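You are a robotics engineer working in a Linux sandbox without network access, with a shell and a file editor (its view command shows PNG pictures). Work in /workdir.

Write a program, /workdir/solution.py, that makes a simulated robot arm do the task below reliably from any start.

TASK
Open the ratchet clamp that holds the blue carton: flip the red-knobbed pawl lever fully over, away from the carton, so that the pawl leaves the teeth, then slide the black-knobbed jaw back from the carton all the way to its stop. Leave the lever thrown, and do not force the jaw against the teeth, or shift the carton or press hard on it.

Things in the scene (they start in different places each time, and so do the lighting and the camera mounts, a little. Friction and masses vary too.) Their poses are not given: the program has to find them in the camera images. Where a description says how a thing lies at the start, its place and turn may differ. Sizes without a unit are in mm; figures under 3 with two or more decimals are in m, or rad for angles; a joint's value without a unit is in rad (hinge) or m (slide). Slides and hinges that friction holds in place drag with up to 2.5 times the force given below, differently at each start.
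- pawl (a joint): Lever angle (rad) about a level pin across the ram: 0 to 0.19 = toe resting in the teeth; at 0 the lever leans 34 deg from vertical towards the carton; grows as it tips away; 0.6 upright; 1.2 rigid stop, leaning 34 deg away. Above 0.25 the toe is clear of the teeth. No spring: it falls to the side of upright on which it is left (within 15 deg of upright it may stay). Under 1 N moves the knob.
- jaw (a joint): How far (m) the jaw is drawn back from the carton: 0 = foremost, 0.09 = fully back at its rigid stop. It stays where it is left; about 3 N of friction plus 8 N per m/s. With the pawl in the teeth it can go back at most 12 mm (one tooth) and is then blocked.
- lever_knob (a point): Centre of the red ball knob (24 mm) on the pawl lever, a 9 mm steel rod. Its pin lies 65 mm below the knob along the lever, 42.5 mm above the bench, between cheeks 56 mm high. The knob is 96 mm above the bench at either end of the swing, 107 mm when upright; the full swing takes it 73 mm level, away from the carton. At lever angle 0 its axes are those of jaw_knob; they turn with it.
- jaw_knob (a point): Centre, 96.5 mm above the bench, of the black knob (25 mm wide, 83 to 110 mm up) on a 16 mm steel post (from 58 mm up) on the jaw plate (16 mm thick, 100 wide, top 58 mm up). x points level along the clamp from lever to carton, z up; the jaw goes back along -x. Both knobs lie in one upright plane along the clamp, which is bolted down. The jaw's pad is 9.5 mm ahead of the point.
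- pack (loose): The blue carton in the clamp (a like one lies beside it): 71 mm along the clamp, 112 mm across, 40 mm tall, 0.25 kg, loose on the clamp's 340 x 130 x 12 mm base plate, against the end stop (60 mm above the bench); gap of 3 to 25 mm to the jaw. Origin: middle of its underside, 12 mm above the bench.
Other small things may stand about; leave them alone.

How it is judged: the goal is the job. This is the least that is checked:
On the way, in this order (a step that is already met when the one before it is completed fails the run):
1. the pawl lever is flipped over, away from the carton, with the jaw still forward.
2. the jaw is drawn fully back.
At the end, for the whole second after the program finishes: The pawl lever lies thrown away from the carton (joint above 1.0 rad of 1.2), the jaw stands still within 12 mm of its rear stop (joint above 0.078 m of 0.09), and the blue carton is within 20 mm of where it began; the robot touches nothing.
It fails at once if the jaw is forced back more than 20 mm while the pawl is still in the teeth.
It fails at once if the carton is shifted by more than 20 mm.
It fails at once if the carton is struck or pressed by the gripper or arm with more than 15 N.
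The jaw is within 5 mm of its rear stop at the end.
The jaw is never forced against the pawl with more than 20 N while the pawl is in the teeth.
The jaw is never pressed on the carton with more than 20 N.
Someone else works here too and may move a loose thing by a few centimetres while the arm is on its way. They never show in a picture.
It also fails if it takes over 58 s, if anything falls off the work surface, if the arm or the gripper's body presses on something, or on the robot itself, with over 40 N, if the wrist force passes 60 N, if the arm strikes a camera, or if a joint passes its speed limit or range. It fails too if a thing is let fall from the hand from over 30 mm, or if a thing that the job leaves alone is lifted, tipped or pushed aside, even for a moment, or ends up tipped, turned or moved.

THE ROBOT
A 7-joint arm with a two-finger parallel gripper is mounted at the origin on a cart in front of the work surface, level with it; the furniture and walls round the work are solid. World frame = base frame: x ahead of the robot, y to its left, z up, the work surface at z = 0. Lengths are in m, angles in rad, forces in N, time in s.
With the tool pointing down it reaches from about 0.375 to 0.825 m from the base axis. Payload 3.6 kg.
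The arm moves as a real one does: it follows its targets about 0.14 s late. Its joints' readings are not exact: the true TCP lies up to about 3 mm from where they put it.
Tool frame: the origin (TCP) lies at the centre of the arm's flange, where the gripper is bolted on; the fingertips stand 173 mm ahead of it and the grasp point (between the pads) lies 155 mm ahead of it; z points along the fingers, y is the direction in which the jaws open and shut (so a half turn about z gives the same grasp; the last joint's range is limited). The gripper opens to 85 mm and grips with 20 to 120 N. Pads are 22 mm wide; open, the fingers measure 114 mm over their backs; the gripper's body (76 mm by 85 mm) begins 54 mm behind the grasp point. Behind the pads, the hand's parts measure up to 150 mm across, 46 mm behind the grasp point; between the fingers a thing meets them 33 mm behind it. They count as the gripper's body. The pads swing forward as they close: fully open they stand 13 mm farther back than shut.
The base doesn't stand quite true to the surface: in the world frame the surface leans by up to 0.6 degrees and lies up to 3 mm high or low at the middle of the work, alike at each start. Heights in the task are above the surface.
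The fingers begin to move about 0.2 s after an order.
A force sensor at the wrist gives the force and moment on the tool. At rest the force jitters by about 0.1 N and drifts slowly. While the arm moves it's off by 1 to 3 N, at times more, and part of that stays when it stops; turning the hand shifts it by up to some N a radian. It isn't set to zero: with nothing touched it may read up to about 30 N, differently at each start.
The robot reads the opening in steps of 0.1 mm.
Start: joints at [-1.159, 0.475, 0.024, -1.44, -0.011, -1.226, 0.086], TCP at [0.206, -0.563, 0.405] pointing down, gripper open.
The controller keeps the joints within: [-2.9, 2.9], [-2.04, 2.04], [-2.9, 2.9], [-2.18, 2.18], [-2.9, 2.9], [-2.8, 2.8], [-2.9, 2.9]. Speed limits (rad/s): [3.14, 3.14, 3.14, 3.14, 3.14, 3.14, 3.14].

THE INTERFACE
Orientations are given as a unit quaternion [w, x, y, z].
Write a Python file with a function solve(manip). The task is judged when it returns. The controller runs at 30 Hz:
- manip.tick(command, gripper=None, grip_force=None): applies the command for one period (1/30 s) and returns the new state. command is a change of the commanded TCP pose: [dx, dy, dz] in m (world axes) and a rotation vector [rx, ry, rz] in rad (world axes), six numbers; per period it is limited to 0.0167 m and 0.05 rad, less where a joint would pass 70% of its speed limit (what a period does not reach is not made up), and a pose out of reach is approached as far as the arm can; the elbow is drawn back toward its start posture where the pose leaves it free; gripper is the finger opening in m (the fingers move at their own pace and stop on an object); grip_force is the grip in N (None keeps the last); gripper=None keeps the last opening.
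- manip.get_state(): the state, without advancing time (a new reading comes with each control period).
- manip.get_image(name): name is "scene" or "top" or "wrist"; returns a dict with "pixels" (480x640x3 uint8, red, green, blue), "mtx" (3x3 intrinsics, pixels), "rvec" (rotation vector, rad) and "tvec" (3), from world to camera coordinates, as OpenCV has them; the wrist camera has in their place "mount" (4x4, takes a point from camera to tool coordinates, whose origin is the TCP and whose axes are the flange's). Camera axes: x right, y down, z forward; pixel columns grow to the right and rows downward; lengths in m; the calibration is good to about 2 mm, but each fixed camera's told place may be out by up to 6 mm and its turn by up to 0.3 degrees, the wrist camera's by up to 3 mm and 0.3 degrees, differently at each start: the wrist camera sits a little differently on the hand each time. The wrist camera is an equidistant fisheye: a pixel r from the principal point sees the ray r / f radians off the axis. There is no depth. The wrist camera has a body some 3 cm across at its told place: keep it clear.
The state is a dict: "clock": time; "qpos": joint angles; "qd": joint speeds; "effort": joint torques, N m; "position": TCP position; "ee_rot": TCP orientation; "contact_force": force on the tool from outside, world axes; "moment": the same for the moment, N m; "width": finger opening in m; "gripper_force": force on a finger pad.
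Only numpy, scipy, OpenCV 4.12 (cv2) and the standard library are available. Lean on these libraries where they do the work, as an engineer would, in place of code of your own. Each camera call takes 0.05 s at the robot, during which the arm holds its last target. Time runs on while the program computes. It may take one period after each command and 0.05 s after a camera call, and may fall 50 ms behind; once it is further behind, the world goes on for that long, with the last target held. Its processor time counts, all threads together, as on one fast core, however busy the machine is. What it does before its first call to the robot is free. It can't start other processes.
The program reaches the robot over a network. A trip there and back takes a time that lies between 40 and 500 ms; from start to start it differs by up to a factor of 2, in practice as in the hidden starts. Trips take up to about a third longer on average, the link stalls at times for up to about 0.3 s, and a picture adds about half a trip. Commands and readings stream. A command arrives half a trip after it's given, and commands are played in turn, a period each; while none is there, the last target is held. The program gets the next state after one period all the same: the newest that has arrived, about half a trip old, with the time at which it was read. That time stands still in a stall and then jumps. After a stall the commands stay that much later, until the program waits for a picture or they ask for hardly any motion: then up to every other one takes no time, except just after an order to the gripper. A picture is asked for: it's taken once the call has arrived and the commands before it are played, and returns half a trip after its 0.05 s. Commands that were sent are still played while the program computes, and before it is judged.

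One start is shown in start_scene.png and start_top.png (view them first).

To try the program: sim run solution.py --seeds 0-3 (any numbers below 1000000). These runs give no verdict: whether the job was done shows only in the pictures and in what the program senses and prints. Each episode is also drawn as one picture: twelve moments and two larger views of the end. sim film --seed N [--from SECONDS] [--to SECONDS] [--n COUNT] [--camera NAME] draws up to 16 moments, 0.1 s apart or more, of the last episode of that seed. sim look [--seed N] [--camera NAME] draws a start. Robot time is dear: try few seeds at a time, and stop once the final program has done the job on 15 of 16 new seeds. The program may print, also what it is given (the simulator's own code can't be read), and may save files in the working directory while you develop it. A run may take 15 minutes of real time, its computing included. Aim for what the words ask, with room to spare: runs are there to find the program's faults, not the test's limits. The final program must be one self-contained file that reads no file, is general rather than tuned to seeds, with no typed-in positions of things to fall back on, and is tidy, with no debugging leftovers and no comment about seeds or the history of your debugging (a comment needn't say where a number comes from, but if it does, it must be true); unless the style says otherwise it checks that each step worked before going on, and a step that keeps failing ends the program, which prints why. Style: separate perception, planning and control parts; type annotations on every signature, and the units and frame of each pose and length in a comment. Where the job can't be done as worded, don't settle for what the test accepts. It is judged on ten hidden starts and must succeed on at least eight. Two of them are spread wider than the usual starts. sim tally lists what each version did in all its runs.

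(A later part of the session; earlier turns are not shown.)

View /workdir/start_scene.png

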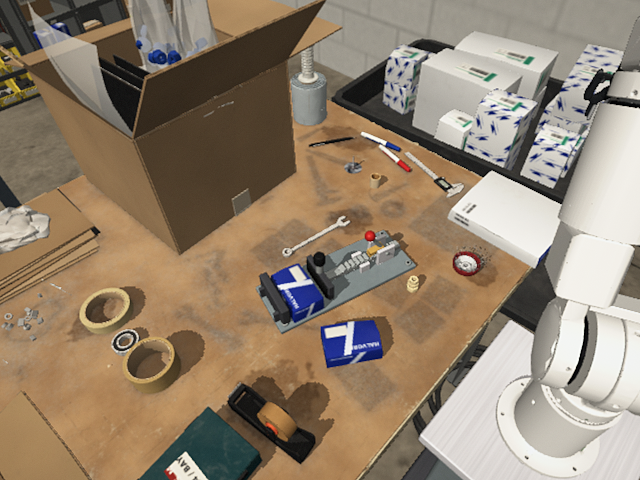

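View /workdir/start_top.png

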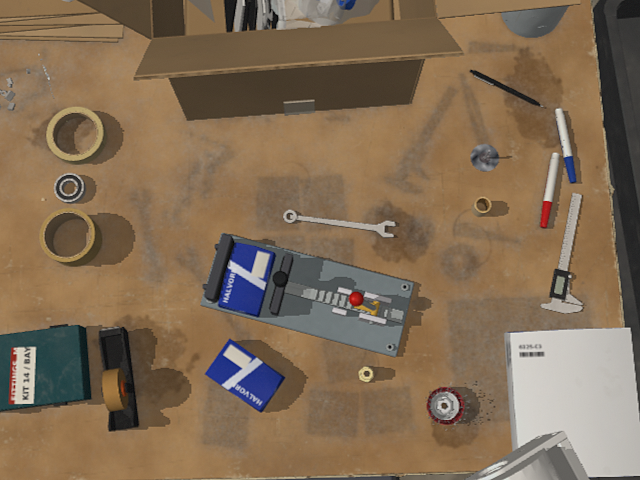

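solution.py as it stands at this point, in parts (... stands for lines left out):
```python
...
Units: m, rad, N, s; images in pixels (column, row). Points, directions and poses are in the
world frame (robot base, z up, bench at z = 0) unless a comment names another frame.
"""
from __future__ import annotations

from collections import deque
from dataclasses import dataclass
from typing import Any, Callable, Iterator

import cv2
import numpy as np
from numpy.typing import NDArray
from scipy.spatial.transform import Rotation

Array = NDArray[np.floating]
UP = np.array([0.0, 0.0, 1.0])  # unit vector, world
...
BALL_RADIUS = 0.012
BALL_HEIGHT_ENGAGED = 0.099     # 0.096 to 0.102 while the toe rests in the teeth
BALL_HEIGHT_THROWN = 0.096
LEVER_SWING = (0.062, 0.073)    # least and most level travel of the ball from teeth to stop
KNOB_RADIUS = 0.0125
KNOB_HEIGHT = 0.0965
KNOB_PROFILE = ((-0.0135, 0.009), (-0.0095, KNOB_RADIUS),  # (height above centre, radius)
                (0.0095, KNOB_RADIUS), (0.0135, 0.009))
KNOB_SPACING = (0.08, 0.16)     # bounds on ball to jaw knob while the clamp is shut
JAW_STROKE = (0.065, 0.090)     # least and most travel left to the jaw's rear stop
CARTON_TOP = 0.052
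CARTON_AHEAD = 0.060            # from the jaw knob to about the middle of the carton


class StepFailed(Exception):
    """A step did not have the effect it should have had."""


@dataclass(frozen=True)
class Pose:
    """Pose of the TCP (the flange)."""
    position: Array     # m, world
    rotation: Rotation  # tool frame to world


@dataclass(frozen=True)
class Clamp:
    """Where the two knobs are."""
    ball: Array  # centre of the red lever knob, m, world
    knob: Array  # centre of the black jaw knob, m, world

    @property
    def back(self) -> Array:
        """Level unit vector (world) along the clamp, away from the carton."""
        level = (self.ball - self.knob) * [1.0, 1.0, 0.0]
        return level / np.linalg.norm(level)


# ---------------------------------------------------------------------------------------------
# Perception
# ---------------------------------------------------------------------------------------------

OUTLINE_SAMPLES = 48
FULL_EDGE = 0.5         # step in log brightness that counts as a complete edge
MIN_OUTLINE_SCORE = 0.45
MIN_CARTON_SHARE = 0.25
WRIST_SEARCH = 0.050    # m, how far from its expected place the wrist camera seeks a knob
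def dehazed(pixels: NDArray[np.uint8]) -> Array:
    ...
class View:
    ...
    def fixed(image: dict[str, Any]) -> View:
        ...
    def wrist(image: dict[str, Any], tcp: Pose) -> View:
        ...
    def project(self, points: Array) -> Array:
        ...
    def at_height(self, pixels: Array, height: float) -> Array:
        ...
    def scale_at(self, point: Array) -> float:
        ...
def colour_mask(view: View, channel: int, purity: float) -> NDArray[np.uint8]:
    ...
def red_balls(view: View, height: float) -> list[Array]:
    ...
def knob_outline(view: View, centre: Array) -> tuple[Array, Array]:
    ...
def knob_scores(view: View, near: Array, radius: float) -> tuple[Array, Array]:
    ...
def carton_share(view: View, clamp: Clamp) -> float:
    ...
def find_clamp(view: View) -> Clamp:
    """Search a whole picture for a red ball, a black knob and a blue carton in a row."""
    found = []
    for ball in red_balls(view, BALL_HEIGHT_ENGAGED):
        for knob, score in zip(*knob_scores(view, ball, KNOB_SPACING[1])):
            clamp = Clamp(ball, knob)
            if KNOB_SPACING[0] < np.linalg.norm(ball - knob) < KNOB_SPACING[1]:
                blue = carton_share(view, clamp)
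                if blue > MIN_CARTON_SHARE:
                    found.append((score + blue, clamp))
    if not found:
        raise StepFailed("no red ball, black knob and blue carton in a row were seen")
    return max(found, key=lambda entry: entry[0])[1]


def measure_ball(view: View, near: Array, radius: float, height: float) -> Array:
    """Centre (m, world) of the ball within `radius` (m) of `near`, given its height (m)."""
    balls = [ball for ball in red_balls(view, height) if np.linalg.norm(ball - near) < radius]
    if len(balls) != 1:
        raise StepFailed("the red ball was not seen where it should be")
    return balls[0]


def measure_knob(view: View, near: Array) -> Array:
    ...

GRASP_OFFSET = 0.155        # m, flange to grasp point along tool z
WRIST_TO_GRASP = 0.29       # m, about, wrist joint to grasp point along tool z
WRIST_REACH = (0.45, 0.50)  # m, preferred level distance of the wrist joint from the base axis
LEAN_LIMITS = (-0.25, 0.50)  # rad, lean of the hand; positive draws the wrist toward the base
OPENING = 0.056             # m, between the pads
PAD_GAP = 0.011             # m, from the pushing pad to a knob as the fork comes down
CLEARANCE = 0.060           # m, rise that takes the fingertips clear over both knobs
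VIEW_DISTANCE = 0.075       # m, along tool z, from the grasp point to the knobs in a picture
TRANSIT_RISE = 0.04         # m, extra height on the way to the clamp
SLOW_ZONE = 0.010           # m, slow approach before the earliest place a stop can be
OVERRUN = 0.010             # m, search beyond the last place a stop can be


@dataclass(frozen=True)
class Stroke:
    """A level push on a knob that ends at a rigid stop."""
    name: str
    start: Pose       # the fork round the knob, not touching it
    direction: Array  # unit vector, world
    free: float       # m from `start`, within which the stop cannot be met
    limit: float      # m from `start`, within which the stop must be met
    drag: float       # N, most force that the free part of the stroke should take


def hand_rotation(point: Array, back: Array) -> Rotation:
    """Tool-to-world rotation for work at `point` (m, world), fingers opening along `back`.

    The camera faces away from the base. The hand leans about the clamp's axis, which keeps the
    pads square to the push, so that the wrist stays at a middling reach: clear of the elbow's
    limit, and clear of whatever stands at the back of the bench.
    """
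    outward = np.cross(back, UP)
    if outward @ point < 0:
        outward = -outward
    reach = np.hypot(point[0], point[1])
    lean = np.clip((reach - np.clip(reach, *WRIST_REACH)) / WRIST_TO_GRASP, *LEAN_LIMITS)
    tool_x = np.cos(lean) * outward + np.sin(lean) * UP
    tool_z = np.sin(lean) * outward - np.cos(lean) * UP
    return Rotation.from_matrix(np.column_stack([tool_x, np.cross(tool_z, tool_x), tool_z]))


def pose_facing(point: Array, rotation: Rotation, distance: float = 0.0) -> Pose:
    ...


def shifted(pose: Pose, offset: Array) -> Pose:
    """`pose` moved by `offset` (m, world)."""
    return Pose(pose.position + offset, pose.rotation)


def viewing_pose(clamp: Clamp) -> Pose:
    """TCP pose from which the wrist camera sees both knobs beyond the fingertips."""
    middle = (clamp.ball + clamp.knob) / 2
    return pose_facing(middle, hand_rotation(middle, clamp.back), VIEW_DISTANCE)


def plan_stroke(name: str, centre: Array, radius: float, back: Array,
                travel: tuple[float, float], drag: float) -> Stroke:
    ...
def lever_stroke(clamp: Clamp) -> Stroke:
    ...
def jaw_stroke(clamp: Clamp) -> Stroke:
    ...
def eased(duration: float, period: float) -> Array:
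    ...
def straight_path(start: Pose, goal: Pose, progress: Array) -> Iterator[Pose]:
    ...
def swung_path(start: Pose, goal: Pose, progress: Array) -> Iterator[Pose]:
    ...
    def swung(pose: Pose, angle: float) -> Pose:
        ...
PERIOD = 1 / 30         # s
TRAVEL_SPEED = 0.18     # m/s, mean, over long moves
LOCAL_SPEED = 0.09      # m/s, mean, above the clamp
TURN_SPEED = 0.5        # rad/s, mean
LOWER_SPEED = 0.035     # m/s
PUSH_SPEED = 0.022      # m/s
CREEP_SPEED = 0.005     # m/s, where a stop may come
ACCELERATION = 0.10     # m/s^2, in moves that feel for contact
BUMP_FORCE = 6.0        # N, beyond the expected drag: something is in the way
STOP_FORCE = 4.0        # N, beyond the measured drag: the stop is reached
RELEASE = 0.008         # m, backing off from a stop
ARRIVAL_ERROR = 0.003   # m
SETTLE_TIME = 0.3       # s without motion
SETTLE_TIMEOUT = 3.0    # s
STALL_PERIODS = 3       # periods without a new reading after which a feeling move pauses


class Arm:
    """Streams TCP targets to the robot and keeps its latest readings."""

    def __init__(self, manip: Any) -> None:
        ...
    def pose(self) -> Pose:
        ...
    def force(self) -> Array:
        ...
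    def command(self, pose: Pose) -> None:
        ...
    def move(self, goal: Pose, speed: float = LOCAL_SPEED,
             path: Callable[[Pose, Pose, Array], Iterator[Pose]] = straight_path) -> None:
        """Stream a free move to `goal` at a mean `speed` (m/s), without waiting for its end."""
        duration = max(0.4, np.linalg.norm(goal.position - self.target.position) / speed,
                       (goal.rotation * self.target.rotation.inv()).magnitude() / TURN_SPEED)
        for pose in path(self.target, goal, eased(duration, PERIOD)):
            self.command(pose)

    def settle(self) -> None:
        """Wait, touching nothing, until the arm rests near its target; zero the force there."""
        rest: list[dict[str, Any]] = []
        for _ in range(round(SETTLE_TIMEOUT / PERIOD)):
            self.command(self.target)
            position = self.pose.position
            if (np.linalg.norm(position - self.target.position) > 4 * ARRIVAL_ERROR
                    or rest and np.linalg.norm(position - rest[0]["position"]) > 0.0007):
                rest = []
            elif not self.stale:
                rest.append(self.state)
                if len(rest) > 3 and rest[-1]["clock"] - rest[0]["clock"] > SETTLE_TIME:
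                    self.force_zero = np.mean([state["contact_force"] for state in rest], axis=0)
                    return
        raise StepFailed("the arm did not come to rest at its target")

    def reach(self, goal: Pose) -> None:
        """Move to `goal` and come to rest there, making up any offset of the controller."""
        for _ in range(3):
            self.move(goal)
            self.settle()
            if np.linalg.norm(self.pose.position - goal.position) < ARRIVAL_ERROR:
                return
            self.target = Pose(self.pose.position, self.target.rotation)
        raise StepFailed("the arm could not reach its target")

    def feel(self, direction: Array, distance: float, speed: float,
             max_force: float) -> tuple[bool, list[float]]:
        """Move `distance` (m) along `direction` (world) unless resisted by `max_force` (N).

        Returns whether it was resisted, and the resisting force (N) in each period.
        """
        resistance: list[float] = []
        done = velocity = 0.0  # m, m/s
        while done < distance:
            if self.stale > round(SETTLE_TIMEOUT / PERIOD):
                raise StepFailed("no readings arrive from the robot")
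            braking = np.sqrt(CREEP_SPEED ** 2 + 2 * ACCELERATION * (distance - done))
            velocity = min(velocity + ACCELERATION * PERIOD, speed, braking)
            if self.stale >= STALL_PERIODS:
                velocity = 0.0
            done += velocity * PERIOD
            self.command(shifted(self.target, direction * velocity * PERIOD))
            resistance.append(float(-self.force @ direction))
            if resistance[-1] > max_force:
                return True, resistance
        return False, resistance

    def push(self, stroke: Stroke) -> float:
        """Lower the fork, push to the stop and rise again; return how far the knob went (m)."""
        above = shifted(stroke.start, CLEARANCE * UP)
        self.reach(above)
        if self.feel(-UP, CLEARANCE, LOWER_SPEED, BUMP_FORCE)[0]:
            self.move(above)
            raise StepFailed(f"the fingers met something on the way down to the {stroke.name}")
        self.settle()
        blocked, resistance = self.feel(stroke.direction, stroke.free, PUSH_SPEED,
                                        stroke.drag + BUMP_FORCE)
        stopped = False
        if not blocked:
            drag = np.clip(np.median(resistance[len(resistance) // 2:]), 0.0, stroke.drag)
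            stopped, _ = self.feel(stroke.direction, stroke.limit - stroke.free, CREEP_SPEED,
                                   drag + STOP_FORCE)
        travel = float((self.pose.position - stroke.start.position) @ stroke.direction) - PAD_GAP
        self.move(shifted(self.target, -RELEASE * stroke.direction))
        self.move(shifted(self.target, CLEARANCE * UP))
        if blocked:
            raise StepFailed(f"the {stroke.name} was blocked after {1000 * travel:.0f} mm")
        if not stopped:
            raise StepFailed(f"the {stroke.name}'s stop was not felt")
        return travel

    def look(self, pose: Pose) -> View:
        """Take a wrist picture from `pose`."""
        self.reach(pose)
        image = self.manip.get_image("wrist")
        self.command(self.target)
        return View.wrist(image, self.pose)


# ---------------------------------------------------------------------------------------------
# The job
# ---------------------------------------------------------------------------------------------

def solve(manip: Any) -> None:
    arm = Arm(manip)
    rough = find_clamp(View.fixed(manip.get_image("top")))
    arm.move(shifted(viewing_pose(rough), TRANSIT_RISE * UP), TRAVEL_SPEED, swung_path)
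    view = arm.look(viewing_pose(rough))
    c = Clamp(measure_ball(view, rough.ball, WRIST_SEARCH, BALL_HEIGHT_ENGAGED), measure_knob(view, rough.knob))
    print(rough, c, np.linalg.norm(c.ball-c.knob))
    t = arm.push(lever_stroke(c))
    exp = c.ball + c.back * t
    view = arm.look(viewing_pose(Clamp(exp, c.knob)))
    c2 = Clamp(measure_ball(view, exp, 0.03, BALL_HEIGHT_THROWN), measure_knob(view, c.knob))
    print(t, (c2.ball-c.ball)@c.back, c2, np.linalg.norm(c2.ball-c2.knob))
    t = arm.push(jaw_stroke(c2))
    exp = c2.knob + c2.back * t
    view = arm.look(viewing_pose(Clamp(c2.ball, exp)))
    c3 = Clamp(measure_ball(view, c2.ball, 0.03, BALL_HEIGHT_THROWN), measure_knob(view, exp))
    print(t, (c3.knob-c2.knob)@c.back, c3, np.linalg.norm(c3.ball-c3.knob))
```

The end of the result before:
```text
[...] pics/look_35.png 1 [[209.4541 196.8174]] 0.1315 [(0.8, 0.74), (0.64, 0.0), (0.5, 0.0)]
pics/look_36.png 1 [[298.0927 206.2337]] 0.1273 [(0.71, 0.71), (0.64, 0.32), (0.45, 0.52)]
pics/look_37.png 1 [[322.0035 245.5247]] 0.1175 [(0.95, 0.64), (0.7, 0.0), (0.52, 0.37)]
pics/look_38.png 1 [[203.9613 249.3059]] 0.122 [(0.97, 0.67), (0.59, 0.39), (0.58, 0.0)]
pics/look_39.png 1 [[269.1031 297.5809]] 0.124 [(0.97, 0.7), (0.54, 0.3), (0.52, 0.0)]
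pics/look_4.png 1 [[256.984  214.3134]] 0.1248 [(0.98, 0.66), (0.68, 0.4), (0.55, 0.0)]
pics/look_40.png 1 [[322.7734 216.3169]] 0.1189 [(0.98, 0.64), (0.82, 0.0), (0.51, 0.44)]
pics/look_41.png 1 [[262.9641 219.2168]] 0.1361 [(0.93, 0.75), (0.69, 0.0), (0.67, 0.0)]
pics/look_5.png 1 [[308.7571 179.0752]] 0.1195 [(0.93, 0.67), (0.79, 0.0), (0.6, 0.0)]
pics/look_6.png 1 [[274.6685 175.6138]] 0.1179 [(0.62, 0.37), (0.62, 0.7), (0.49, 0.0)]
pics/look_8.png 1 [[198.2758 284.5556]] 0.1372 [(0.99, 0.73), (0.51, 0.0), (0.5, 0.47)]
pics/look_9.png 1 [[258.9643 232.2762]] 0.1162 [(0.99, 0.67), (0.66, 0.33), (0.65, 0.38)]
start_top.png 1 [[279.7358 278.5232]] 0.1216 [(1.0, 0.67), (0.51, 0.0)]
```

```bash
cd /workdir; cat solution.py wrap.txt > dev.py; sim run dev.py --seeds 6-7
```

```text
seed 6: ran (41.73 s)
  peaks (forces smoothed over 0.04 s; joint_speed as a share of its limit): {'wrist_N': 17.57, 'joint_speed': 0.22}
  printed:
    Clamp(ball=array([ 0.58403571, -0.06468622,  0.099     ]), knob=array([0.63152981, 0.04660861, 0.0965    ])) Clamp(ball=array([ 0.58211237, -0.06512252,  0.099     ]), knob=array([0.62833239, 0.04667814, 0.0965    ])) 0.12100383923144047
    0.07091862745348153 0.07414665773071809 Clamp(ball=array([ 0.55335359, -0.13346634,  0.096     ]), knob=array([0.62833239, 0.04667814, 0.0965    ])) 0.19512586608242166
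    0.07633231015971084 0.07631559478140397 Clamp(ball=array([ 0.55321212, -0.13270687,  0.096     ]), knob=array([ 0.59845823, -0.02355154,  0.0965    ])) 0.11816237445505942
    /workdir/d/r_-0.03152.pkl
seed 7: ran (40.88 s)
  peaks (forces smoothed over 0.04 s; joint_speed as a share of its limit): {'wrist_N': 17.25, 'joint_speed': 0.18}
  printed:
    Clamp(ball=array([0.43325161, 0.01344214, 0.099     ]), knob=array([0.45980577, 0.14728197, 0.0965    ])) Clamp(ball=array([0.43113951, 0.01214847, 0.099     ]), knob=array([0.45694767, 0.14619855, 0.0965    ])) 0.13653474428642046
    0.06556288800793514 0.0654198672014419 Clamp(ball=array([ 0.41909199, -0.05215334,  0.096     ]), knob=array([0.45706867, 0.14686321, 0.0965    ])) 0.20260816137719576
    0.08610316441910704 0.08489507247508021 Clamp(ball=array([ 0.41882987, -0.05235217,  0.096     ]), knob=array([0.44115252, 0.06347336, 0.0965    ])) 0.11795805971748098
    /workdir/d/r_-0.02576.pkl
seed 6 drawn, picture: /workdir/pics/film_6_6.png
seed 7 drawn, picture: /workdir/pics/film_6_7.png
2 run
```

```bash
cd /workdir; cat > pl.py <<'E'
import pickle,sys,numpy as np,cv2
def panel(t,ys,lo,hi,name):
    im=np.full((220,1800,3),255,np.uint8)
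    for v in np.linspace(lo,hi,7):
        y=int(210-200*(v-lo)/(hi-lo)); cv2.line(im,(0,y),(1800,y),(220,)*3); cv2.putText(im,f"{v:.3g}",(0,y),0,.4,(0,0,0))
    for s in range(0,60,2): cv2.putText(im,str(s),(s*40,218),0,.4,(0,0,0))
    for y,c in zip(ys,[(0,0,255),(0,160,0),(255,0,0)]):
        cv2.polylines(im,[np.c_[t*40,210-200*(y-lo)/(hi-lo)].astype(np.int32)],False,c)
    cv2.putText(im,name,(100,20),0,.6,(0,0,0)); return im
P=[];W=[]
for f in sys.argv[1:]:
    log,ims=pickle.load(open(f,'rb'))
    t=np.array([s['clock'] for c,s in log]);F=np.array([s['contact_force'] for c,s in log]);p=np.array([s['position'] for c,s in log])
    P+=[panel(t,(F-F[t>6][0]).T,-6,18,'F'),panel(t,(p-p[t>6][0]).T*1000,-120,120,'p')]
    print('q4 min',min(s['qpos'][3] for c,s in log), 'width',min(s['width'] for c,s in log),max(s['width'] for c,s in log[100:]))
    W.append(np.hstack([i['pixels'][...,::-1] for n,i,s in ims if n=='wrist'][:3]))
cv2.imwrite('m.png',np.vstack(P)); cv2.imwrite('w.png',np.vstack(W))
E
python3 pl.py d/r_-0.03152.pkl d/r_-0.02576.pkl
```

View /workdir/m.png

View /workdir/w.png

View /workdir/pics/film_6_6.png

```text
q4 min -1.9464820181445273 width 0.056025 0.056025
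q4 min -2.036809030763047 width 0.056025 0.056025
```

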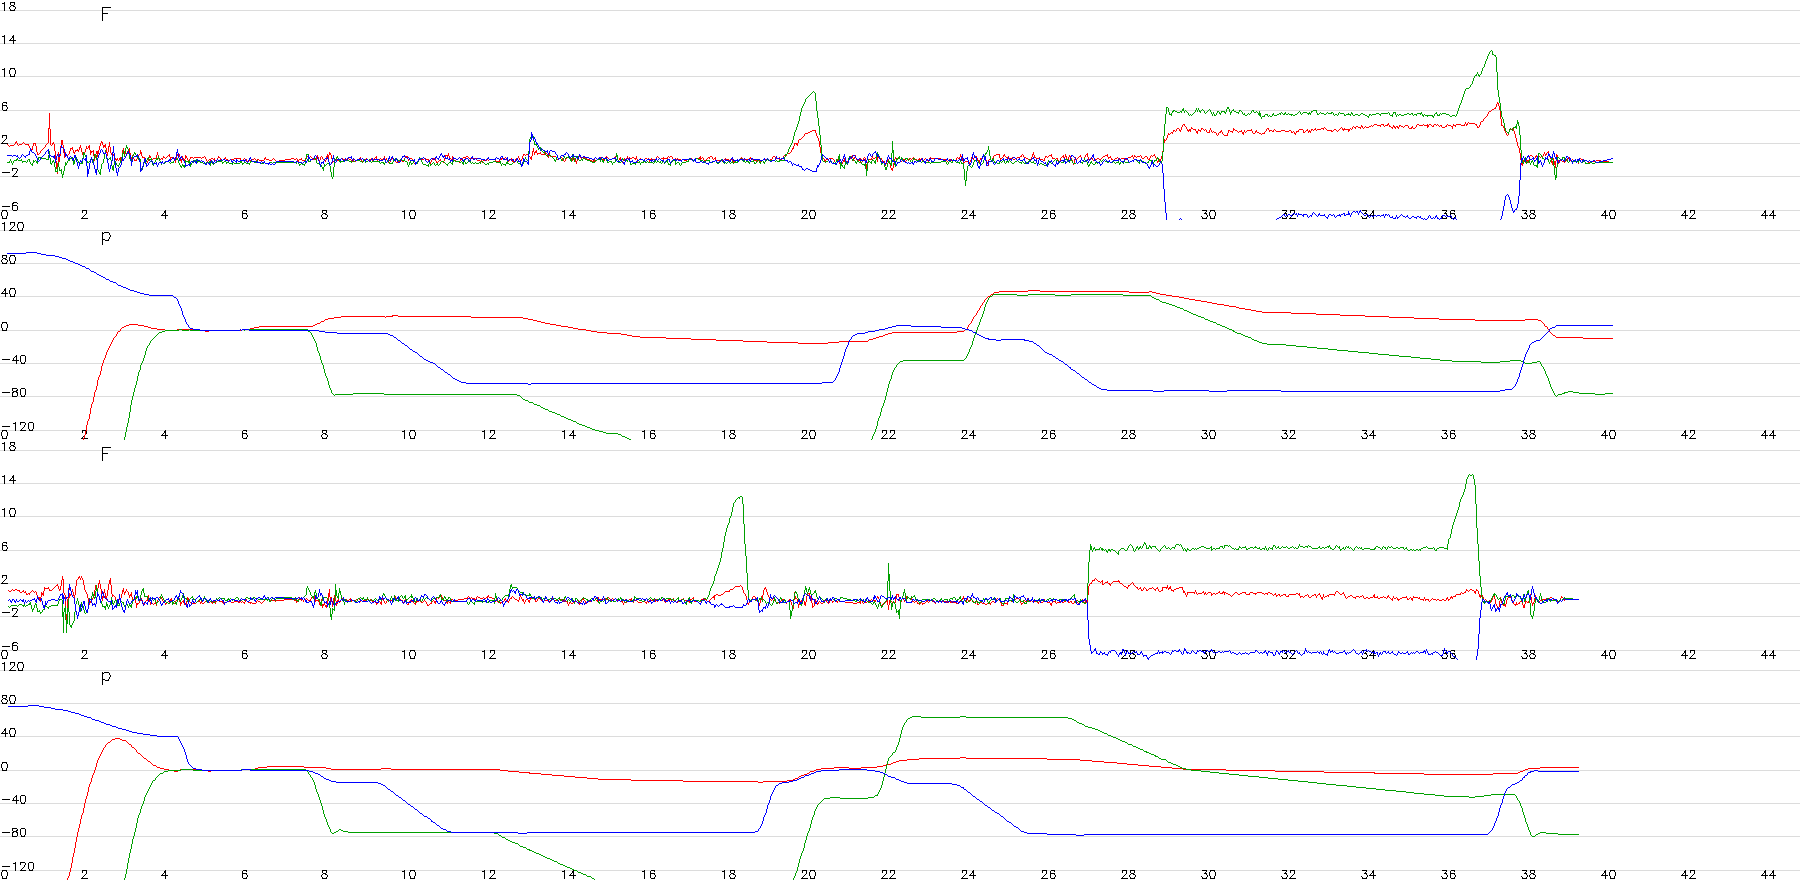

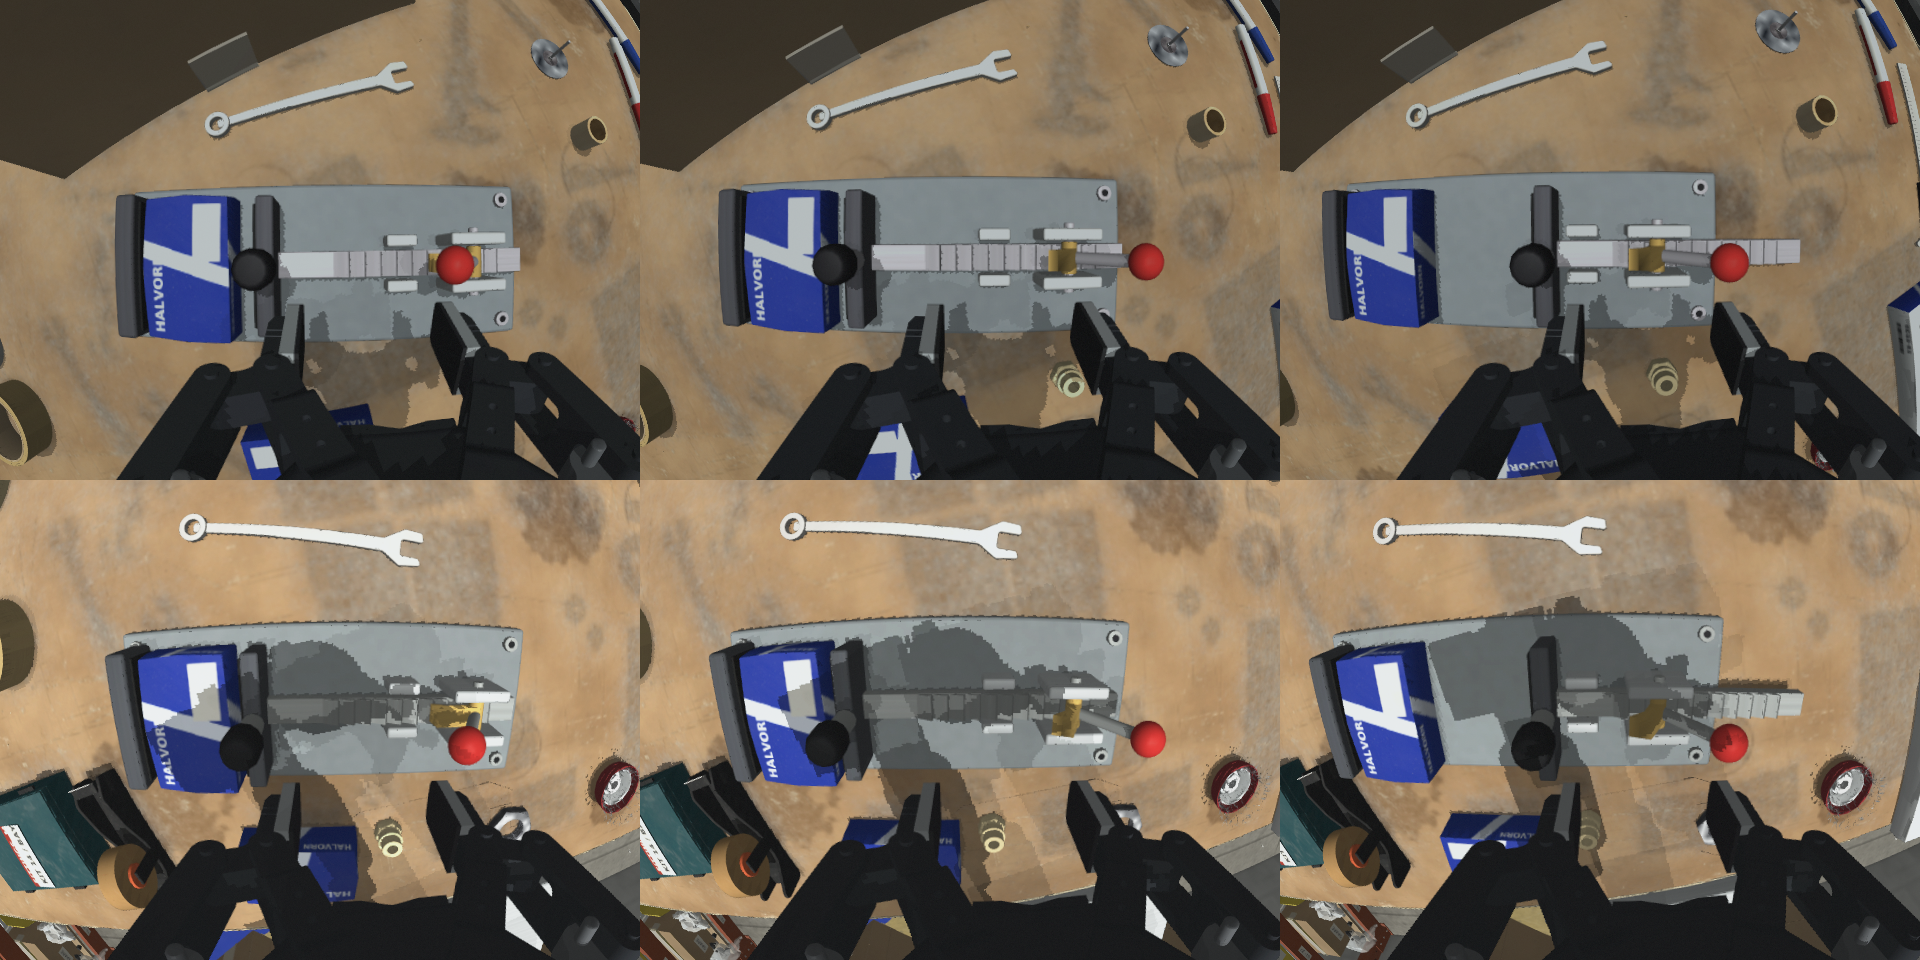

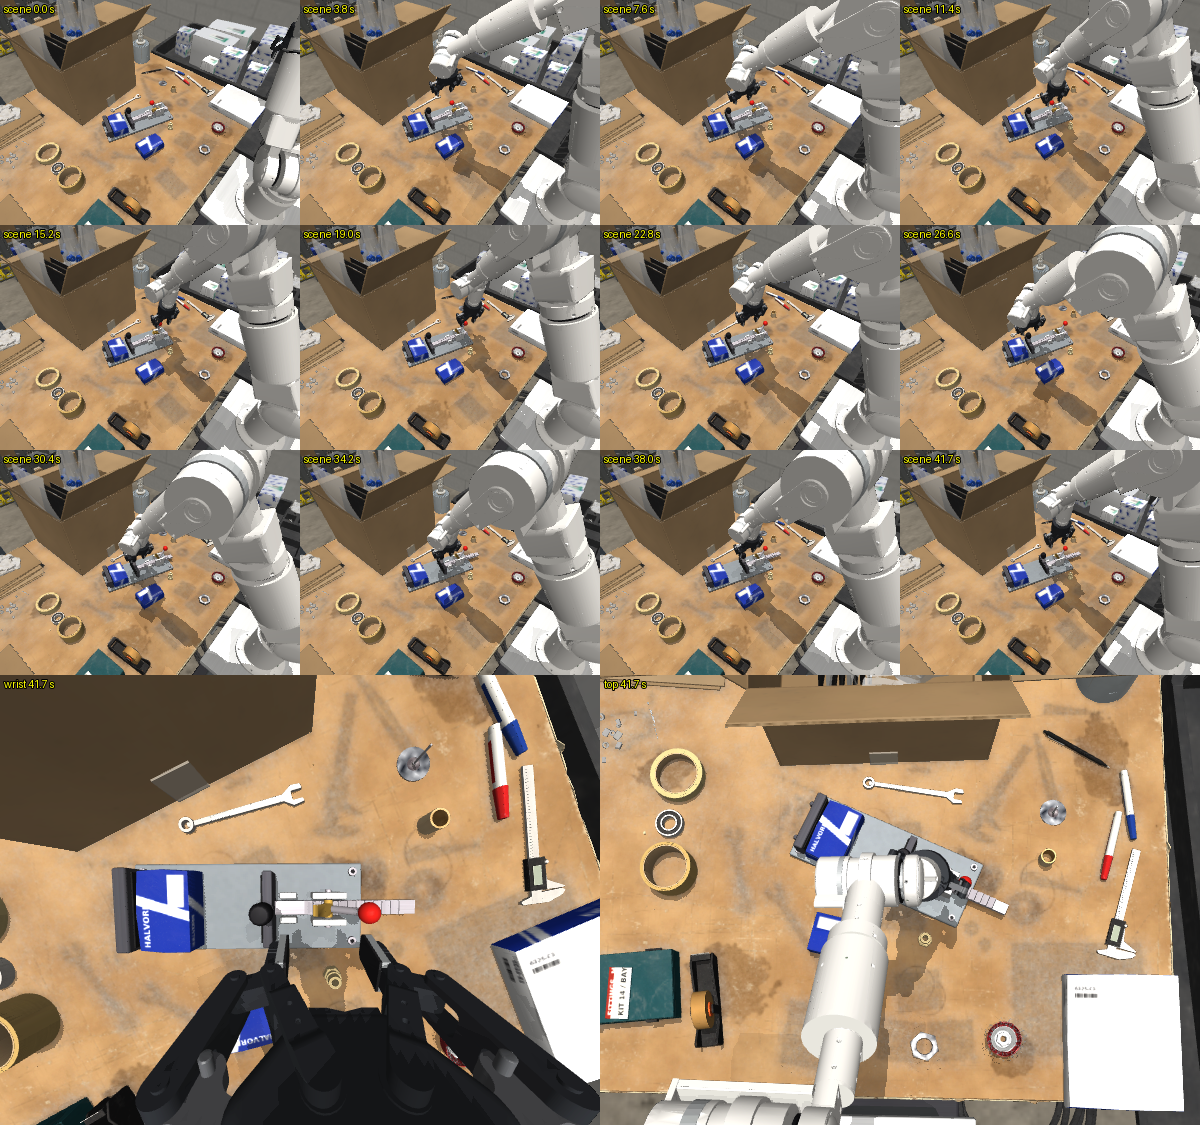

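```bash
cd /workdir; sim film --seed 6 --from 28 --to 38.5 --n 6 --camera wrist; python3 -c "
import pickle,numpy as np
np.set_printoptions(precision=2,suppress=True,linewidth=200)
log,ims=pickle.load(open('d/r_-0.03152.pkl','rb'))
cum=np.cumsum([c[:3] for c,s in log],0)
i0=[i for i,(c,s) in enumerate(log) if s['clock']>28][0]
for i,(c,s) in enumerate(log):
    if i%2==0 and (28.6<s['clock']<29.3 or 36<s['clock']<38.2): print(s['clock'],1000*(cum[i]-cum[i0]),1000*(s['position']-log[i0][1]['position']),s['contact_force']-log[i0][1]['contact_force'],s['moment']-log[i0][1]['moment'],s['width'],s['gripper_force'])
"
```

```text
picture: /workdir/pics/part_0_6.png
28.6333 [-3.15 -7.57  0.  ] [-0.36 -0.42 -0.23] [ 0.27 -0.22 -0.11] [-0. -0.  0.] 0.056025 0.0
28.7 [-3.71 -8.92  0.  ] [-0.18 -0.78 -0.22] [-0.07 -0.12 -0.6 ] [0.01 0.   0.  ] 0.056025 0.0
28.775 [ -4.28 -10.28   0.  ] [-0.15 -1.97 -0.34] [ 0.38  0.15 -0.28] [ 0.01 -0.03  0.01] 0.056025 0.0
28.8333 [ -4.84 -11.63   0.  ] [-0.81 -3.43 -0.97] [ 0.32 -0.2  -0.59] [0. 0. 0.] 0.056025 0.0
28.9083 [ -5.41 -12.99   0.  ] [-1.76 -5.35 -1.5 ] [-0.17  0.11 -0.67] [ 0.01  0.02 -0.01] 0.056025 0.0
28.975 [ -5.97 -14.34   0.  ] [-2.46 -7.   -1.27] [-0.06  0.1  -0.41] [ 0.01 -0.   -0.  ] 0.056025 0.0
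29.0333 [ -6.53 -15.69   0.  ] [-3.05 -8.4  -0.96] [ 0.17 -0.15 -0.3 ] [-0. -0.  0.] 0.056025 0.0
29.1083 [ -7.1  -17.05   0.  ] [-3.56 -9.46 -0.66] [ 2.33  4.08 -4.36] [ 0.62 -0.07  0.27] 0.056025 2.0994261794839986
29.1583 [ -7.66 -18.4    0.  ] [-3.86 -9.86 -0.7 ] [ 2.23  6.49 -7.22] [1.04 0.15 0.47] 0.056025 3.330797582748346
29.2417 [ -8.22 -19.76   0.  ] [ -4.52 -11.13  -0.72] [ 2.89  5.67 -7.22] [0.97 0.01 0.45] 0.056025 3.3484082930954173
36.0417 [-34.43 -82.72   0.  ] [-32.72 -78.16  -0.8 ] [ 3.92  5.65 -6.83] [ 0.89 -0.15  0.39] 0.056025 3.2997922436334193
36.1 [-34.56 -83.03   0.  ] [-32.84 -78.44  -0.81] [ 3.74  5.78 -6.55] [ 0.9  -0.15  0.4 ] 0.056025 3.299937178962864
36.1667 [-34.69 -83.34   0.  ] [-32.97 -78.75  -0.81] [ 3.87  5.64 -6.58] [ 0.9  -0.15  0.4 ] 0.056025 3.3000383066246286
36.2083 [-34.82 -83.65   0.  ] [-33.05 -78.94  -0.81] [ 3.97  5.66 -6.65] [ 0.9  -0.15  0.4 ] 0.056025 3.300025525968522
36.3 [-34.94 -83.96   0.  ] [-33.23 -79.37  -0.81] [ 3.68  5.57 -6.87] [ 0.89 -0.15  0.4 ] 0.056025 3.3001402812078595
36.3417 [-35.07 -84.26   0.  ] [-33.31 -79.56  -0.8 ] [ 4.07  5.48 -7.11] [ 0.89 -0.16  0.4 ] 0.056025 3.3006643370026723
36.4 [-35.2  -84.57   0.  ] [-33.42 -79.83  -0.81] [ 4.09  5.47 -7.09] [ 0.9  -0.17  0.41] 0.056025 3.3538462221622467
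36.4 [-35.33 -84.88   0.  ] [-33.42 -79.83  -0.81] [ 4.09  5.47 -7.09] [ 0.9  -0.17  0.41] 0.056025 3.3538462221622467
36.4 [-35.39 -85.03   0.  ] [-33.42 -79.83  -0.81] [ 4.09  5.47 -7.09] [ 0.9  -0.17  0.41] 0.056025 3.3538462221622467
36.6417 [-35.43 -85.14   0.  ] [-33.63 -80.14  -0.87] [ 4.33  8.56 -7.78] [ 1.42 -0.1   0.64] 0.056025 4.832061667693779
36.7 [-35.56 -85.44   0.  ] [-33.66 -80.17  -0.89] [ 4.38  8.77 -8.11] [ 1.44 -0.09  0.66] 0.056025 4.9101431330200285
36.775 [-35.69 -85.75   0.  ] [-33.69 -80.21  -0.89] [ 4.17  9.2  -8.43] [ 1.5  -0.08  0.68] 0.056025 5.056512124137953
36.8417 [-35.82 -86.06   0.  ] [-33.74 -80.28  -0.91] [ 4.21  9.86 -8.43] [ 1.6  -0.05  0.73] 0.056025 5.361646570963785
36.9 [-35.95 -86.37   0.  ] [-33.78 -80.34  -0.92] [ 4.09 10.37 -8.83] [ 1.69 -0.04  0.76] 0.056025 5.624108640477061
36.975 [-35.84 -86.1    0.  ] [-33.82 -80.37  -0.94] [ 3.83 10.24 -8.68] [ 1.69 -0.04  0.77] 0.056025 5.601795483380556
37.0417 [-35.3  -84.82   0.  ] [-33.84 -80.42  -0.95] [ 4.43 10.58 -8.86] [ 1.76 -0.07  0.8 ] 0.056025 5.83515536505729
37.1083 [-34.41 -82.67   0.  ] [-33.88 -80.48  -0.95] [ 4.84 11.46 -9.12] [ 1.87 -0.1   0.85] 0.056025 6.2388590862974524
37.175 [-33.52 -80.53   0.  ] [-33.93 -80.55  -0.95] [ 5.17 12.38 -9.58] [ 1.99 -0.14  0.91] 0.056025 6.682466701604426
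37.2417 [-32.98 -79.24   0.  ] [-33.97 -80.62  -0.96] [  5.7   13.12 -10.28] [ 2.12 -0.17  0.97] 0.056025 7.130622239783406
37.3 [-32.87 -78.98   0.  ] [-33.99 -80.65  -0.96] [  5.91  13.22 -10.26] [ 2.12 -0.19  0.97] 0.056025 7.154272065963596
37.375 [-32.87 -78.98   0.45] [-34.   -80.65  -0.97] [  6.01  12.71 -10.44] [ 2.06 -0.23  0.94] 0.056025 7.044718195684254
37.4333 [-32.87 -78.98   3.05] [-34.04 -80.52  -0.96] [  6.75   9.18 -10.85] [ 1.51 -0.26  0.69] 0.056025 5.525573305785656
37.5 [-32.87 -78.98   8.68] [-34.18 -80.25  -0.65] [ 5.65  6.71 -8.82] [ 1.13 -0.27  0.52] 0.056025 4.356950941728428
37.575 [-32.87 -78.98  17.1 ] [-34.22 -79.81   0.01] [ 3.89  4.89 -5.7 ] [ 0.78 -0.19  0.35] 0.056025 2.910076071275398
37.6333 [-32.87 -78.98  27.33] [-34.16 -79.51   0.52] [ 3.28  3.67 -4.25] [ 0.61 -0.24  0.27] 0.056025 2.377153698471375
37.7083 [-32.87 -78.98  37.93] [-34.09 -79.32   0.91] [ 2.9   3.41 -4.14] [ 0.58 -0.2   0.26] 0.056025 2.254175668931566
37.7583 [-32.87 -78.98  47.41] [-33.94 -79.2    1.26] [ 3.52  3.91 -4.9 ] [ 0.66 -0.17  0.28] 0.056025 2.4492766591720283
37.8333 [-32.87 -78.98  54.52] [-33.83 -78.94   3.1 ] [ 3.53  4.02 -6.2 ] [ 0.73 -0.13  0.31] 0.056025 2.559236988890916
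37.9 [-32.87 -78.98  58.6 ] [-34.03 -78.77   8.1 ] [ 2.32  3.91 -5.8 ] [ 0.73 -0.03  0.31] 0.056025 2.3408685688627884
37.975 [-32.87 -78.98  59.94] [-33.96 -78.85  17.22] [ 1.04  4.06 -3.74] [0.65 0.02 0.27] 0.056025 1.9143807026557624
38.0333 [-32.92 -79.05  60.03] [-33.8  -79.66  26.16] [-0.58  0.63  0.27] [ 0.01 -0.01  0.  ] 0.056025 0.0
38.0917 [-33.83 -80.63  60.71] [-33.76 -80.93  35.21] [-0.27 -0.29  0.54] [-0.01 -0.02 -0.  ] 0.056025 0.0
38.1667 [-36.44 -85.18  62.66] [-33.73 -81.82  45.3 ] [-0.16 -0.24  0.36] [-0.01 -0.01 -0.01] 0.056025 0.0
```

View /workdir/pics/part_0_6.png

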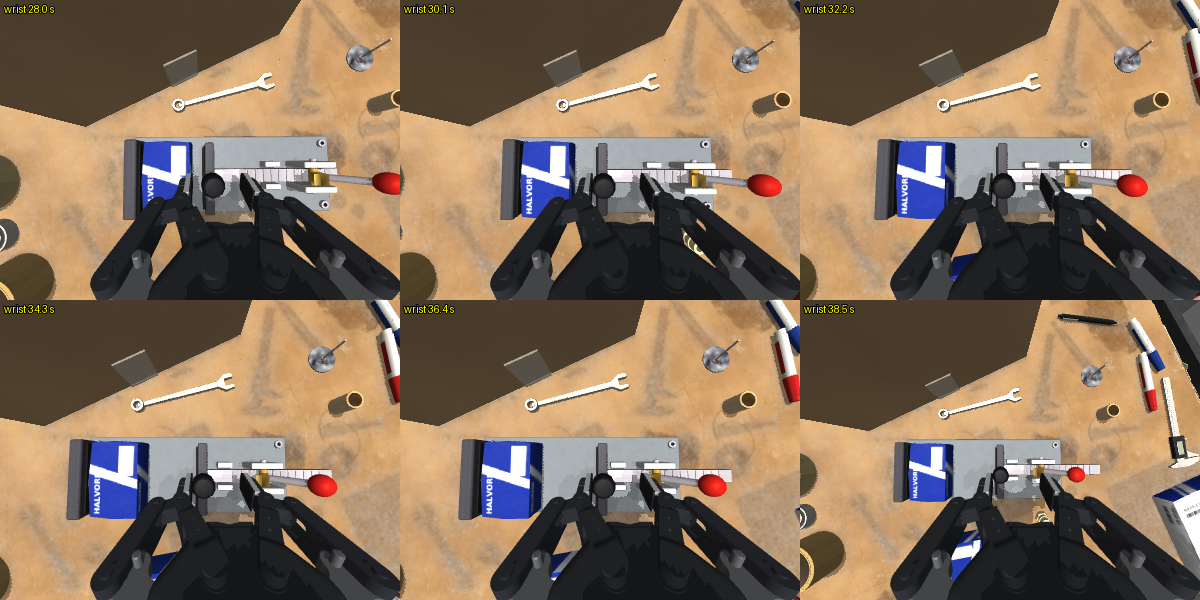

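```bash
cd /workdir; python3 - <<'E'
s=open('solution.py').read()
def rep(a,b):
    global s
    assert s.count(a)==1,a
    s=s.replace(a,b)
def between(a,b,new):
    global s
    i=s.index(a); j=s.index(b,i) if b else len(s)
    s=s[:i]+new+s[j:]
rep("JAW_STROKE = (0.065, 0.090)     # least and most travel left to the jaw's rear stop\n",
    "OPEN_SPACING = 0.118            # thrown ball to jaw knob at its stop, as the wrist camera saw it\n")
rep("from typing import Any, Callable, Iterator","from typing import Any, Callable, Iterator")
rep('''        return level / np.linalg.norm(level)
''','''        return level / np.linalg.norm(level)

    @property
    def spacing(self) -> float:
        """Level distance (m) between the knobs."""
        return float((self.ball - self.knob) @ self.back)
''')
rep("KNOB_SPACING[0] < np.linalg.norm(ball - knob) < KNOB_SPACING[1]","KNOB_SPACING[0] < clamp.spacing < KNOB_SPACING[1]")
between("def measure_ball","# -----",'''def measure_clamp(view: View, expected: Clamp) -> Clamp:
    """Measure both knobs near their expected places, taking their heights as expected."""
    balls = [ball for ball in red_balls(view, expected.ball[2])
             if np.linalg.norm(ball - expected.ball) < WRIST_SEARCH]
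    if len(balls) != 1:
        raise StepFailed("the red ball was not seen where it should be")
    knobs, scores = knob_scores(view, expected.knob, WRIST_SEARCH)
    if not len(knobs):
        raise StepFailed("the black knob was not seen where it should be")
    return Clamp(balls[0], knobs[np.argmax(scores)])


''')
rep("CLEARANCE = 0.060           # m, rise that takes the fingertips clear over both knobs","CLEARANCE = 0.065           # m, rise that takes the fingertips clear over both knobs")
rep('''last place a stop can be

''','''last place a stop can be

# Height of the grasp point (m) against the ball's level travel from the teeth (m). The pad
# climbs with the ball: pushed dead level, the rising ball could lock on the pad by friction.
LEVER_TRACK = np.array([(-0.004, 0.092), (0.010, 0.105), (0.022, 0.109), (0.037, 0.109),
                        (0.062, 0.098)])

''')
between("@dataclass(frozen=True)\nclass Stroke","def hand_rotation",'''@dataclass(frozen=True)
class Stroke:
    """A push on a knob that ends at a rigid stop."""
    start: Pose       # the fork round the knob, not touching it
    direction: Array  # level unit vector, world
    track: Array      # rows of (level distance from `start`, height of the grasp point), m
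    free: float       # m from `start`, within which the stop cannot be met
    limit: float      # m from `start`, within which the stop must be met
    drag: float       # N, most force that the free part of the stroke should take

    def pose_at(self, distance: float) -> Pose:
        """TCP pose after a level `distance` (m) from the start."""
        first, now = np.interp([0.0, distance], *self.track.T)
        return shifted(self.start, distance * self.direction + (now - first) * UP)


''')
between("def viewing_pose","def eased",'''def viewing_pose(clamp: Clamp, distance: float = VIEW_DISTANCE) -> Pose:
    """TCP pose from which the wrist camera sees both knobs, `distance` (m) beyond the pads."""
    middle = (clamp.ball + clamp.knob) / 2
    return pose_facing(middle, hand_rotation(middle, clamp.back), distance)


def plan_stroke(centre: Array, radius: float, back: Array, travel: tuple[float, float],
                track: Array, drag: float) -> Stroke:
    """Push the knob at `centre` (m, world) of `radius` (m) along `back` (world).

    `travel` is the least and most way (m) to the stop, `track` the height of the grasp point
    (m) against the knob's travel (m), and `drag` the most force (N) that moves the knob.
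    """
    track = track + [PAD_GAP, 0.0]
    fork = centre + back * (OPENING / 2 - radius - PAD_GAP)
    fork[2] = np.interp(0.0, *track.T)
    start = pose_facing(fork, hand_rotation(centre + back * travel[1] / 2, back))
    return Stroke(start, back, track, max(PAD_GAP + travel[0] - SLOW_ZONE, 0.0),
                  PAD_GAP + travel[1] + OVERRUN, drag)


def lever_stroke(clamp: Clamp, swung: float) -> Stroke:
    """The stroke that throws the lever, whose ball has come `swung` (m) from the teeth."""
    travel = (LEVER_SWING[0] - swung, LEVER_SWING[1] - swung)
    return plan_stroke(clamp.ball, BALL_RADIUS, clamp.back, travel, LEVER_TRACK - [swung, 0.0],
                       drag=1.5)


def jaw_stroke(clamp: Clamp) -> Stroke:
    """The stroke that draws the jaw back, once the lever is thrown."""
    travel = max(clamp.spacing - OPEN_SPACING, 0.0)
    return plan_stroke(clamp.knob, KNOB_RADIUS, clamp.back, (travel, travel),
                       np.array([(0.0, KNOB_HEIGHT)]), drag=8.0)


''')
rep("RELEASE = 0.008 ","RELEASE = 0.012 ")
rep("max(0.4, np.linalg","max(0.5, np.linalg")
between("    def settle(self)",None,'''    def settle(self) -> None:
        """Wait, touching nothing, until the arm rests near its target; zero the force there."""
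        rest: list[dict[str, Any]] = []
        for _ in range(round(SETTLE_TIMEOUT / PERIOD)):
            self.command(self.target)
            position = self.pose.position
            if (np.linalg.norm(position - self.target.position) > SETTLE_RANGE
                    or rest and np.linalg.norm(position - rest[0]["position"]) > SETTLE_DRIFT):
                rest = []
            elif not self.stale:
                rest.append(self.state)
                if len(rest) > 3 and rest[-1]["clock"] - rest[0]["clock"] > SETTLE_TIME:
                    self.force_zero = np.mean([state["contact_force"] for state in rest], axis=0)
                    return
        raise StepFailed("the arm did not come to rest at its target")

    def go_to(self, goal: Pose) -> bool:
        """Move to `goal` and rest; if it is missed, say so and count from the measured pose."""
        self.move(goal)
        self.settle()
        arrived = bool(np.linalg.norm(self.pose.position - goal.position) < ARRIVAL_ERROR)
        if not arrived:
            self.target = self.pose
        return arrived

    def feel(self, path: Callable[[float], Pose], span: tuple[float, float], direction: Array,
             speed: float, max_force: float) -> tuple[bool, list[float]]:
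        """Follow `path` over `span` (m) at `speed` (m/s) unless resisted by `max_force` (N).

        Returns whether it was, and the force (N) against `direction` (world) in each period.
        """
        resistance: list[float] = []
        done, end = span
        velocity = 0.0  # m/s
        while done < end:
            if self.stale * PERIOD > SETTLE_TIMEOUT:
                raise StepFailed("no readings arrive from the robot")
            braking = np.sqrt(CREEP_SPEED ** 2 + 2 * ACCELERATION * (end - done))
            velocity = min(velocity + ACCELERATION * PERIOD, speed, braking)
            if self.stale >= STALL_PERIODS:
                velocity = 0.0
            done = min(done + velocity * PERIOD, end)
            self.command(path(done))
            resistance.append(float(-self.force @ direction))
            if resistance[-1] > max_force:
                return True, resistance
        return False, resistance

    def push(self, stroke: Stroke) -> str | None:
        """Lower the fork, push to the stop and rise again; return what went wrong, if anything."""
        above = shifted(stroke.start, CLEARANCE * UP)
        if not any(self.go_to(above) for _ in range(3)):
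            raise StepFailed("the arm could not reach the place above the knob")
        bumped, _ = self.feel(lambda depth: shifted(above, -depth * UP), (0.0, CLEARANCE), -UP,
                              LOWER_SPEED, BUMP_FORCE)
        if bumped:
            self.move(above)
            return "the fingers met something on the way down"
        self.settle()
        blocked, resistance = self.feel(stroke.pose_at, (0.0, stroke.free), stroke.direction,
                                        PUSH_SPEED, stroke.drag + BUMP_FORCE)
        if blocked:
            fault = "the knob was blocked short of its stop"
        else:
            drag = stroke.drag  # N; a long enough free part gives the actual value
            if stroke.free > 3 * PAD_GAP:
                drag = np.clip(np.median(resistance[len(resistance) // 2:]), 0.0, stroke.drag)
            stopped, _ = self.feel(stroke.pose_at, (stroke.free, stroke.limit), stroke.direction,
                                   CREEP_SPEED, drag + STOP_FORCE)
            fault = None if stopped else "no stop was felt"
        self.move(shifted(self.target, -RELEASE * stroke.direction))
        self.settle()
        self.move(shifted(self.target, CLEARANCE * UP))
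        return fault

    def look(self, pose: Pose) -> View:
        """Take a wrist picture from about `pose`."""
        self.go_to(pose)
        image = self.manip.get_image("wrist")
        self.command(self.target)
        return View.wrist(image, self.pose)


# ---------------------------------------------------------------------------------------------
# The job
# ---------------------------------------------------------------------------------------------

ATTEMPTS = 2            # strokes on one knob before giving up
SEEN_ERROR = 0.005      # m, allowed error of a distance measured by the wrist camera
STEP_BACK = 0.030       # m, change of viewpoint for a second wrist picture


def locate(manip: Any) -> Clamp:
    """Find the clamp roughly with a fixed camera."""
    for camera in ("top", "scene"):
        try:
            return find_clamp(View.fixed(manip.get_image(camera)))
        except StepFailed as error:
            print(f"{camera} camera: {error}")
    raise StepFailed("the clamp was not found")


def survey(arm: Arm, expected: Clamp) -> Clamp:
    """Measure the knobs with the wrist camera, from a second viewpoint if need be."""
    for distance in (VIEW_DISTANCE, VIEW_DISTANCE + STEP_BACK):
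        view = arm.look(viewing_pose(expected, distance))
        try:
            return measure_clamp(view, expected)
        except StepFailed as error:
            print(f"wrist camera: {error}")
    raise StepFailed("the knobs could not be measured")


def throw_lever(arm: Arm, shut: Clamp) -> Clamp:
    """Throw the lever and see that it lies over; return the knobs' places then."""
    midway = shut.ball + shut.back * LEVER_SWING[1] / 2  # the whole swing is near this point
    midway[2] = BALL_HEIGHT_THROWN
    clamp, swung = shut, 0.0
    for _ in range(ATTEMPTS):
        fault = arm.push(lever_stroke(clamp, swung))
        clamp = survey(arm, Clamp(midway, shut.knob))
        swung = float((clamp.ball - shut.ball) @ shut.back)
        print(f"lever: ball moved {1000 * swung:.0f} mm; {fault or 'stop felt'}")
        if swung > LEVER_SWING[0] - SEEN_ERROR:
            return clamp
    raise StepFailed("the lever is not thrown, so the jaw is left alone")


def open_jaw(arm: Arm, unlocked: Clamp) -> None:
    """Draw the jaw back, and both feel and see that it is at its stop."""
    travel = unlocked.spacing - OPEN_SPACING  # m
    expected = Clamp(unlocked.ball, unlocked.knob + unlocked.back * travel)
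    midway = Clamp(unlocked.ball, (unlocked.knob + expected.knob) / 2)
    clamp = unlocked
    for _ in range(ATTEMPTS):
        fault = arm.push(jaw_stroke(clamp))
        clamp = survey(arm, midway if fault else expected)
        moved = float((clamp.knob - unlocked.knob) @ unlocked.back)
        print(f"jaw: moved {1000 * moved:.0f} mm, {1000 * clamp.spacing:.1f} mm from the ball; "
              f"{fault or 'stop felt'}")
        if np.linalg.norm(clamp.ball - unlocked.ball) > 2 * SEEN_ERROR:
            raise StepFailed("the lever no longer lies thrown")
        if not fault and clamp.spacing < OPEN_SPACING + SEEN_ERROR:
            return
    raise StepFailed("the jaw did not reach its rear stop")


def solve(manip: Any) -> None:
    """Open the clamp; if a step keeps failing, stop and print why."""
    arm = Arm(manip)
    try:
        rough = locate(manip)
        arm.move(shifted(viewing_pose(rough), TRANSIT_RISE * UP), TRAVEL_SPEED, swung_path)
        open_jaw(arm, throw_lever(arm, survey(arm, rough)))
        print("Done: the lever is thrown and the jaw is at its rear stop.")
    except StepFailed as error:
        print(f"Gave up: {error}.")
''')
rep("SETTLE_TIME = 0.3       # s without motion\n","SETTLE_RANGE = 0.010    # m from the target, within which the arm may count as resting\nSETTLE_DRIFT = 0.0007   # m, most motion of a resting arm\nSETTLE_TIME = 0.3       # s that it must rest\n")
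open('solution.py','w').write(s)
E
cat > off2.py <<'E'
import pickle,glob,numpy as np
from solution import *
for f in sorted(glob.glob('d/p_*')):
    s,o=pickle.load(open(f,'rb'))
    for n in ('top','scene'): print(find_clamp(View.fixed(o[n])))
E
python3 off2.py; cat solution.py wrap.txt > dev.py; sim run dev.py --seeds 11-13
```

```text
Clamp(ball=array([ 0.54396348, -0.04045728,  0.099     ]), knob=array([0.47471538, 0.06368338, 0.0965    ]))
Clamp(ball=array([ 0.55045716, -0.04565836,  0.099     ]), knob=array([0.48095313, 0.05878774, 0.0965    ]))
seed 11: ran (39.51 s)
  peaks (forces smoothed over 0.04 s; joint_speed as a share of its limit): {'wrist_N': 19.35, 'joint_speed': 0.21}
  printed:
    lever: ball moved 69 mm; stop felt
    jaw: moved 69 mm, 116.6 mm from the ball; stop felt
    Done: the lever is thrown and the jaw is at its rear stop.
    /workdir/d/r_-0.01659.pkl
seed 12: ran (40.68 s, 0.05 s of it while the program computed)
  peaks (forces smoothed over 0.04 s; joint_speed as a share of its limit): {'wrist_N': 18.46, 'joint_speed': 0.22}
  printed:
    lever: ball moved 66 mm; stop felt
    jaw: moved 75 mm, 118.4 mm from the ball; stop felt
    Done: the lever is thrown and the jaw is at its rear stop.
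    /workdir/d/r_-0.02890.pkl
seed 13: ran (38.88 s)
  peaks (forces smoothed over 0.04 s; joint_speed as a share of its limit): {'wrist_N': 16.2, 'joint_speed': 0.19}
  printed:
    lever: ball moved 66 mm; stop felt
    jaw: moved 84 mm, 118.3 mm from the ball; stop felt
    Done: the lever is thrown and the jaw is at its rear stop.
    /workdir/d/r_0.00899.pkl
seed 11 drawn, picture: /workdir/pics/film_9_11.png
seed 12 drawn, picture: /workdir/pics/film_9_12.png
seed 13 drawn, picture: /workdir/pics/film_9_13.png
3 run
```

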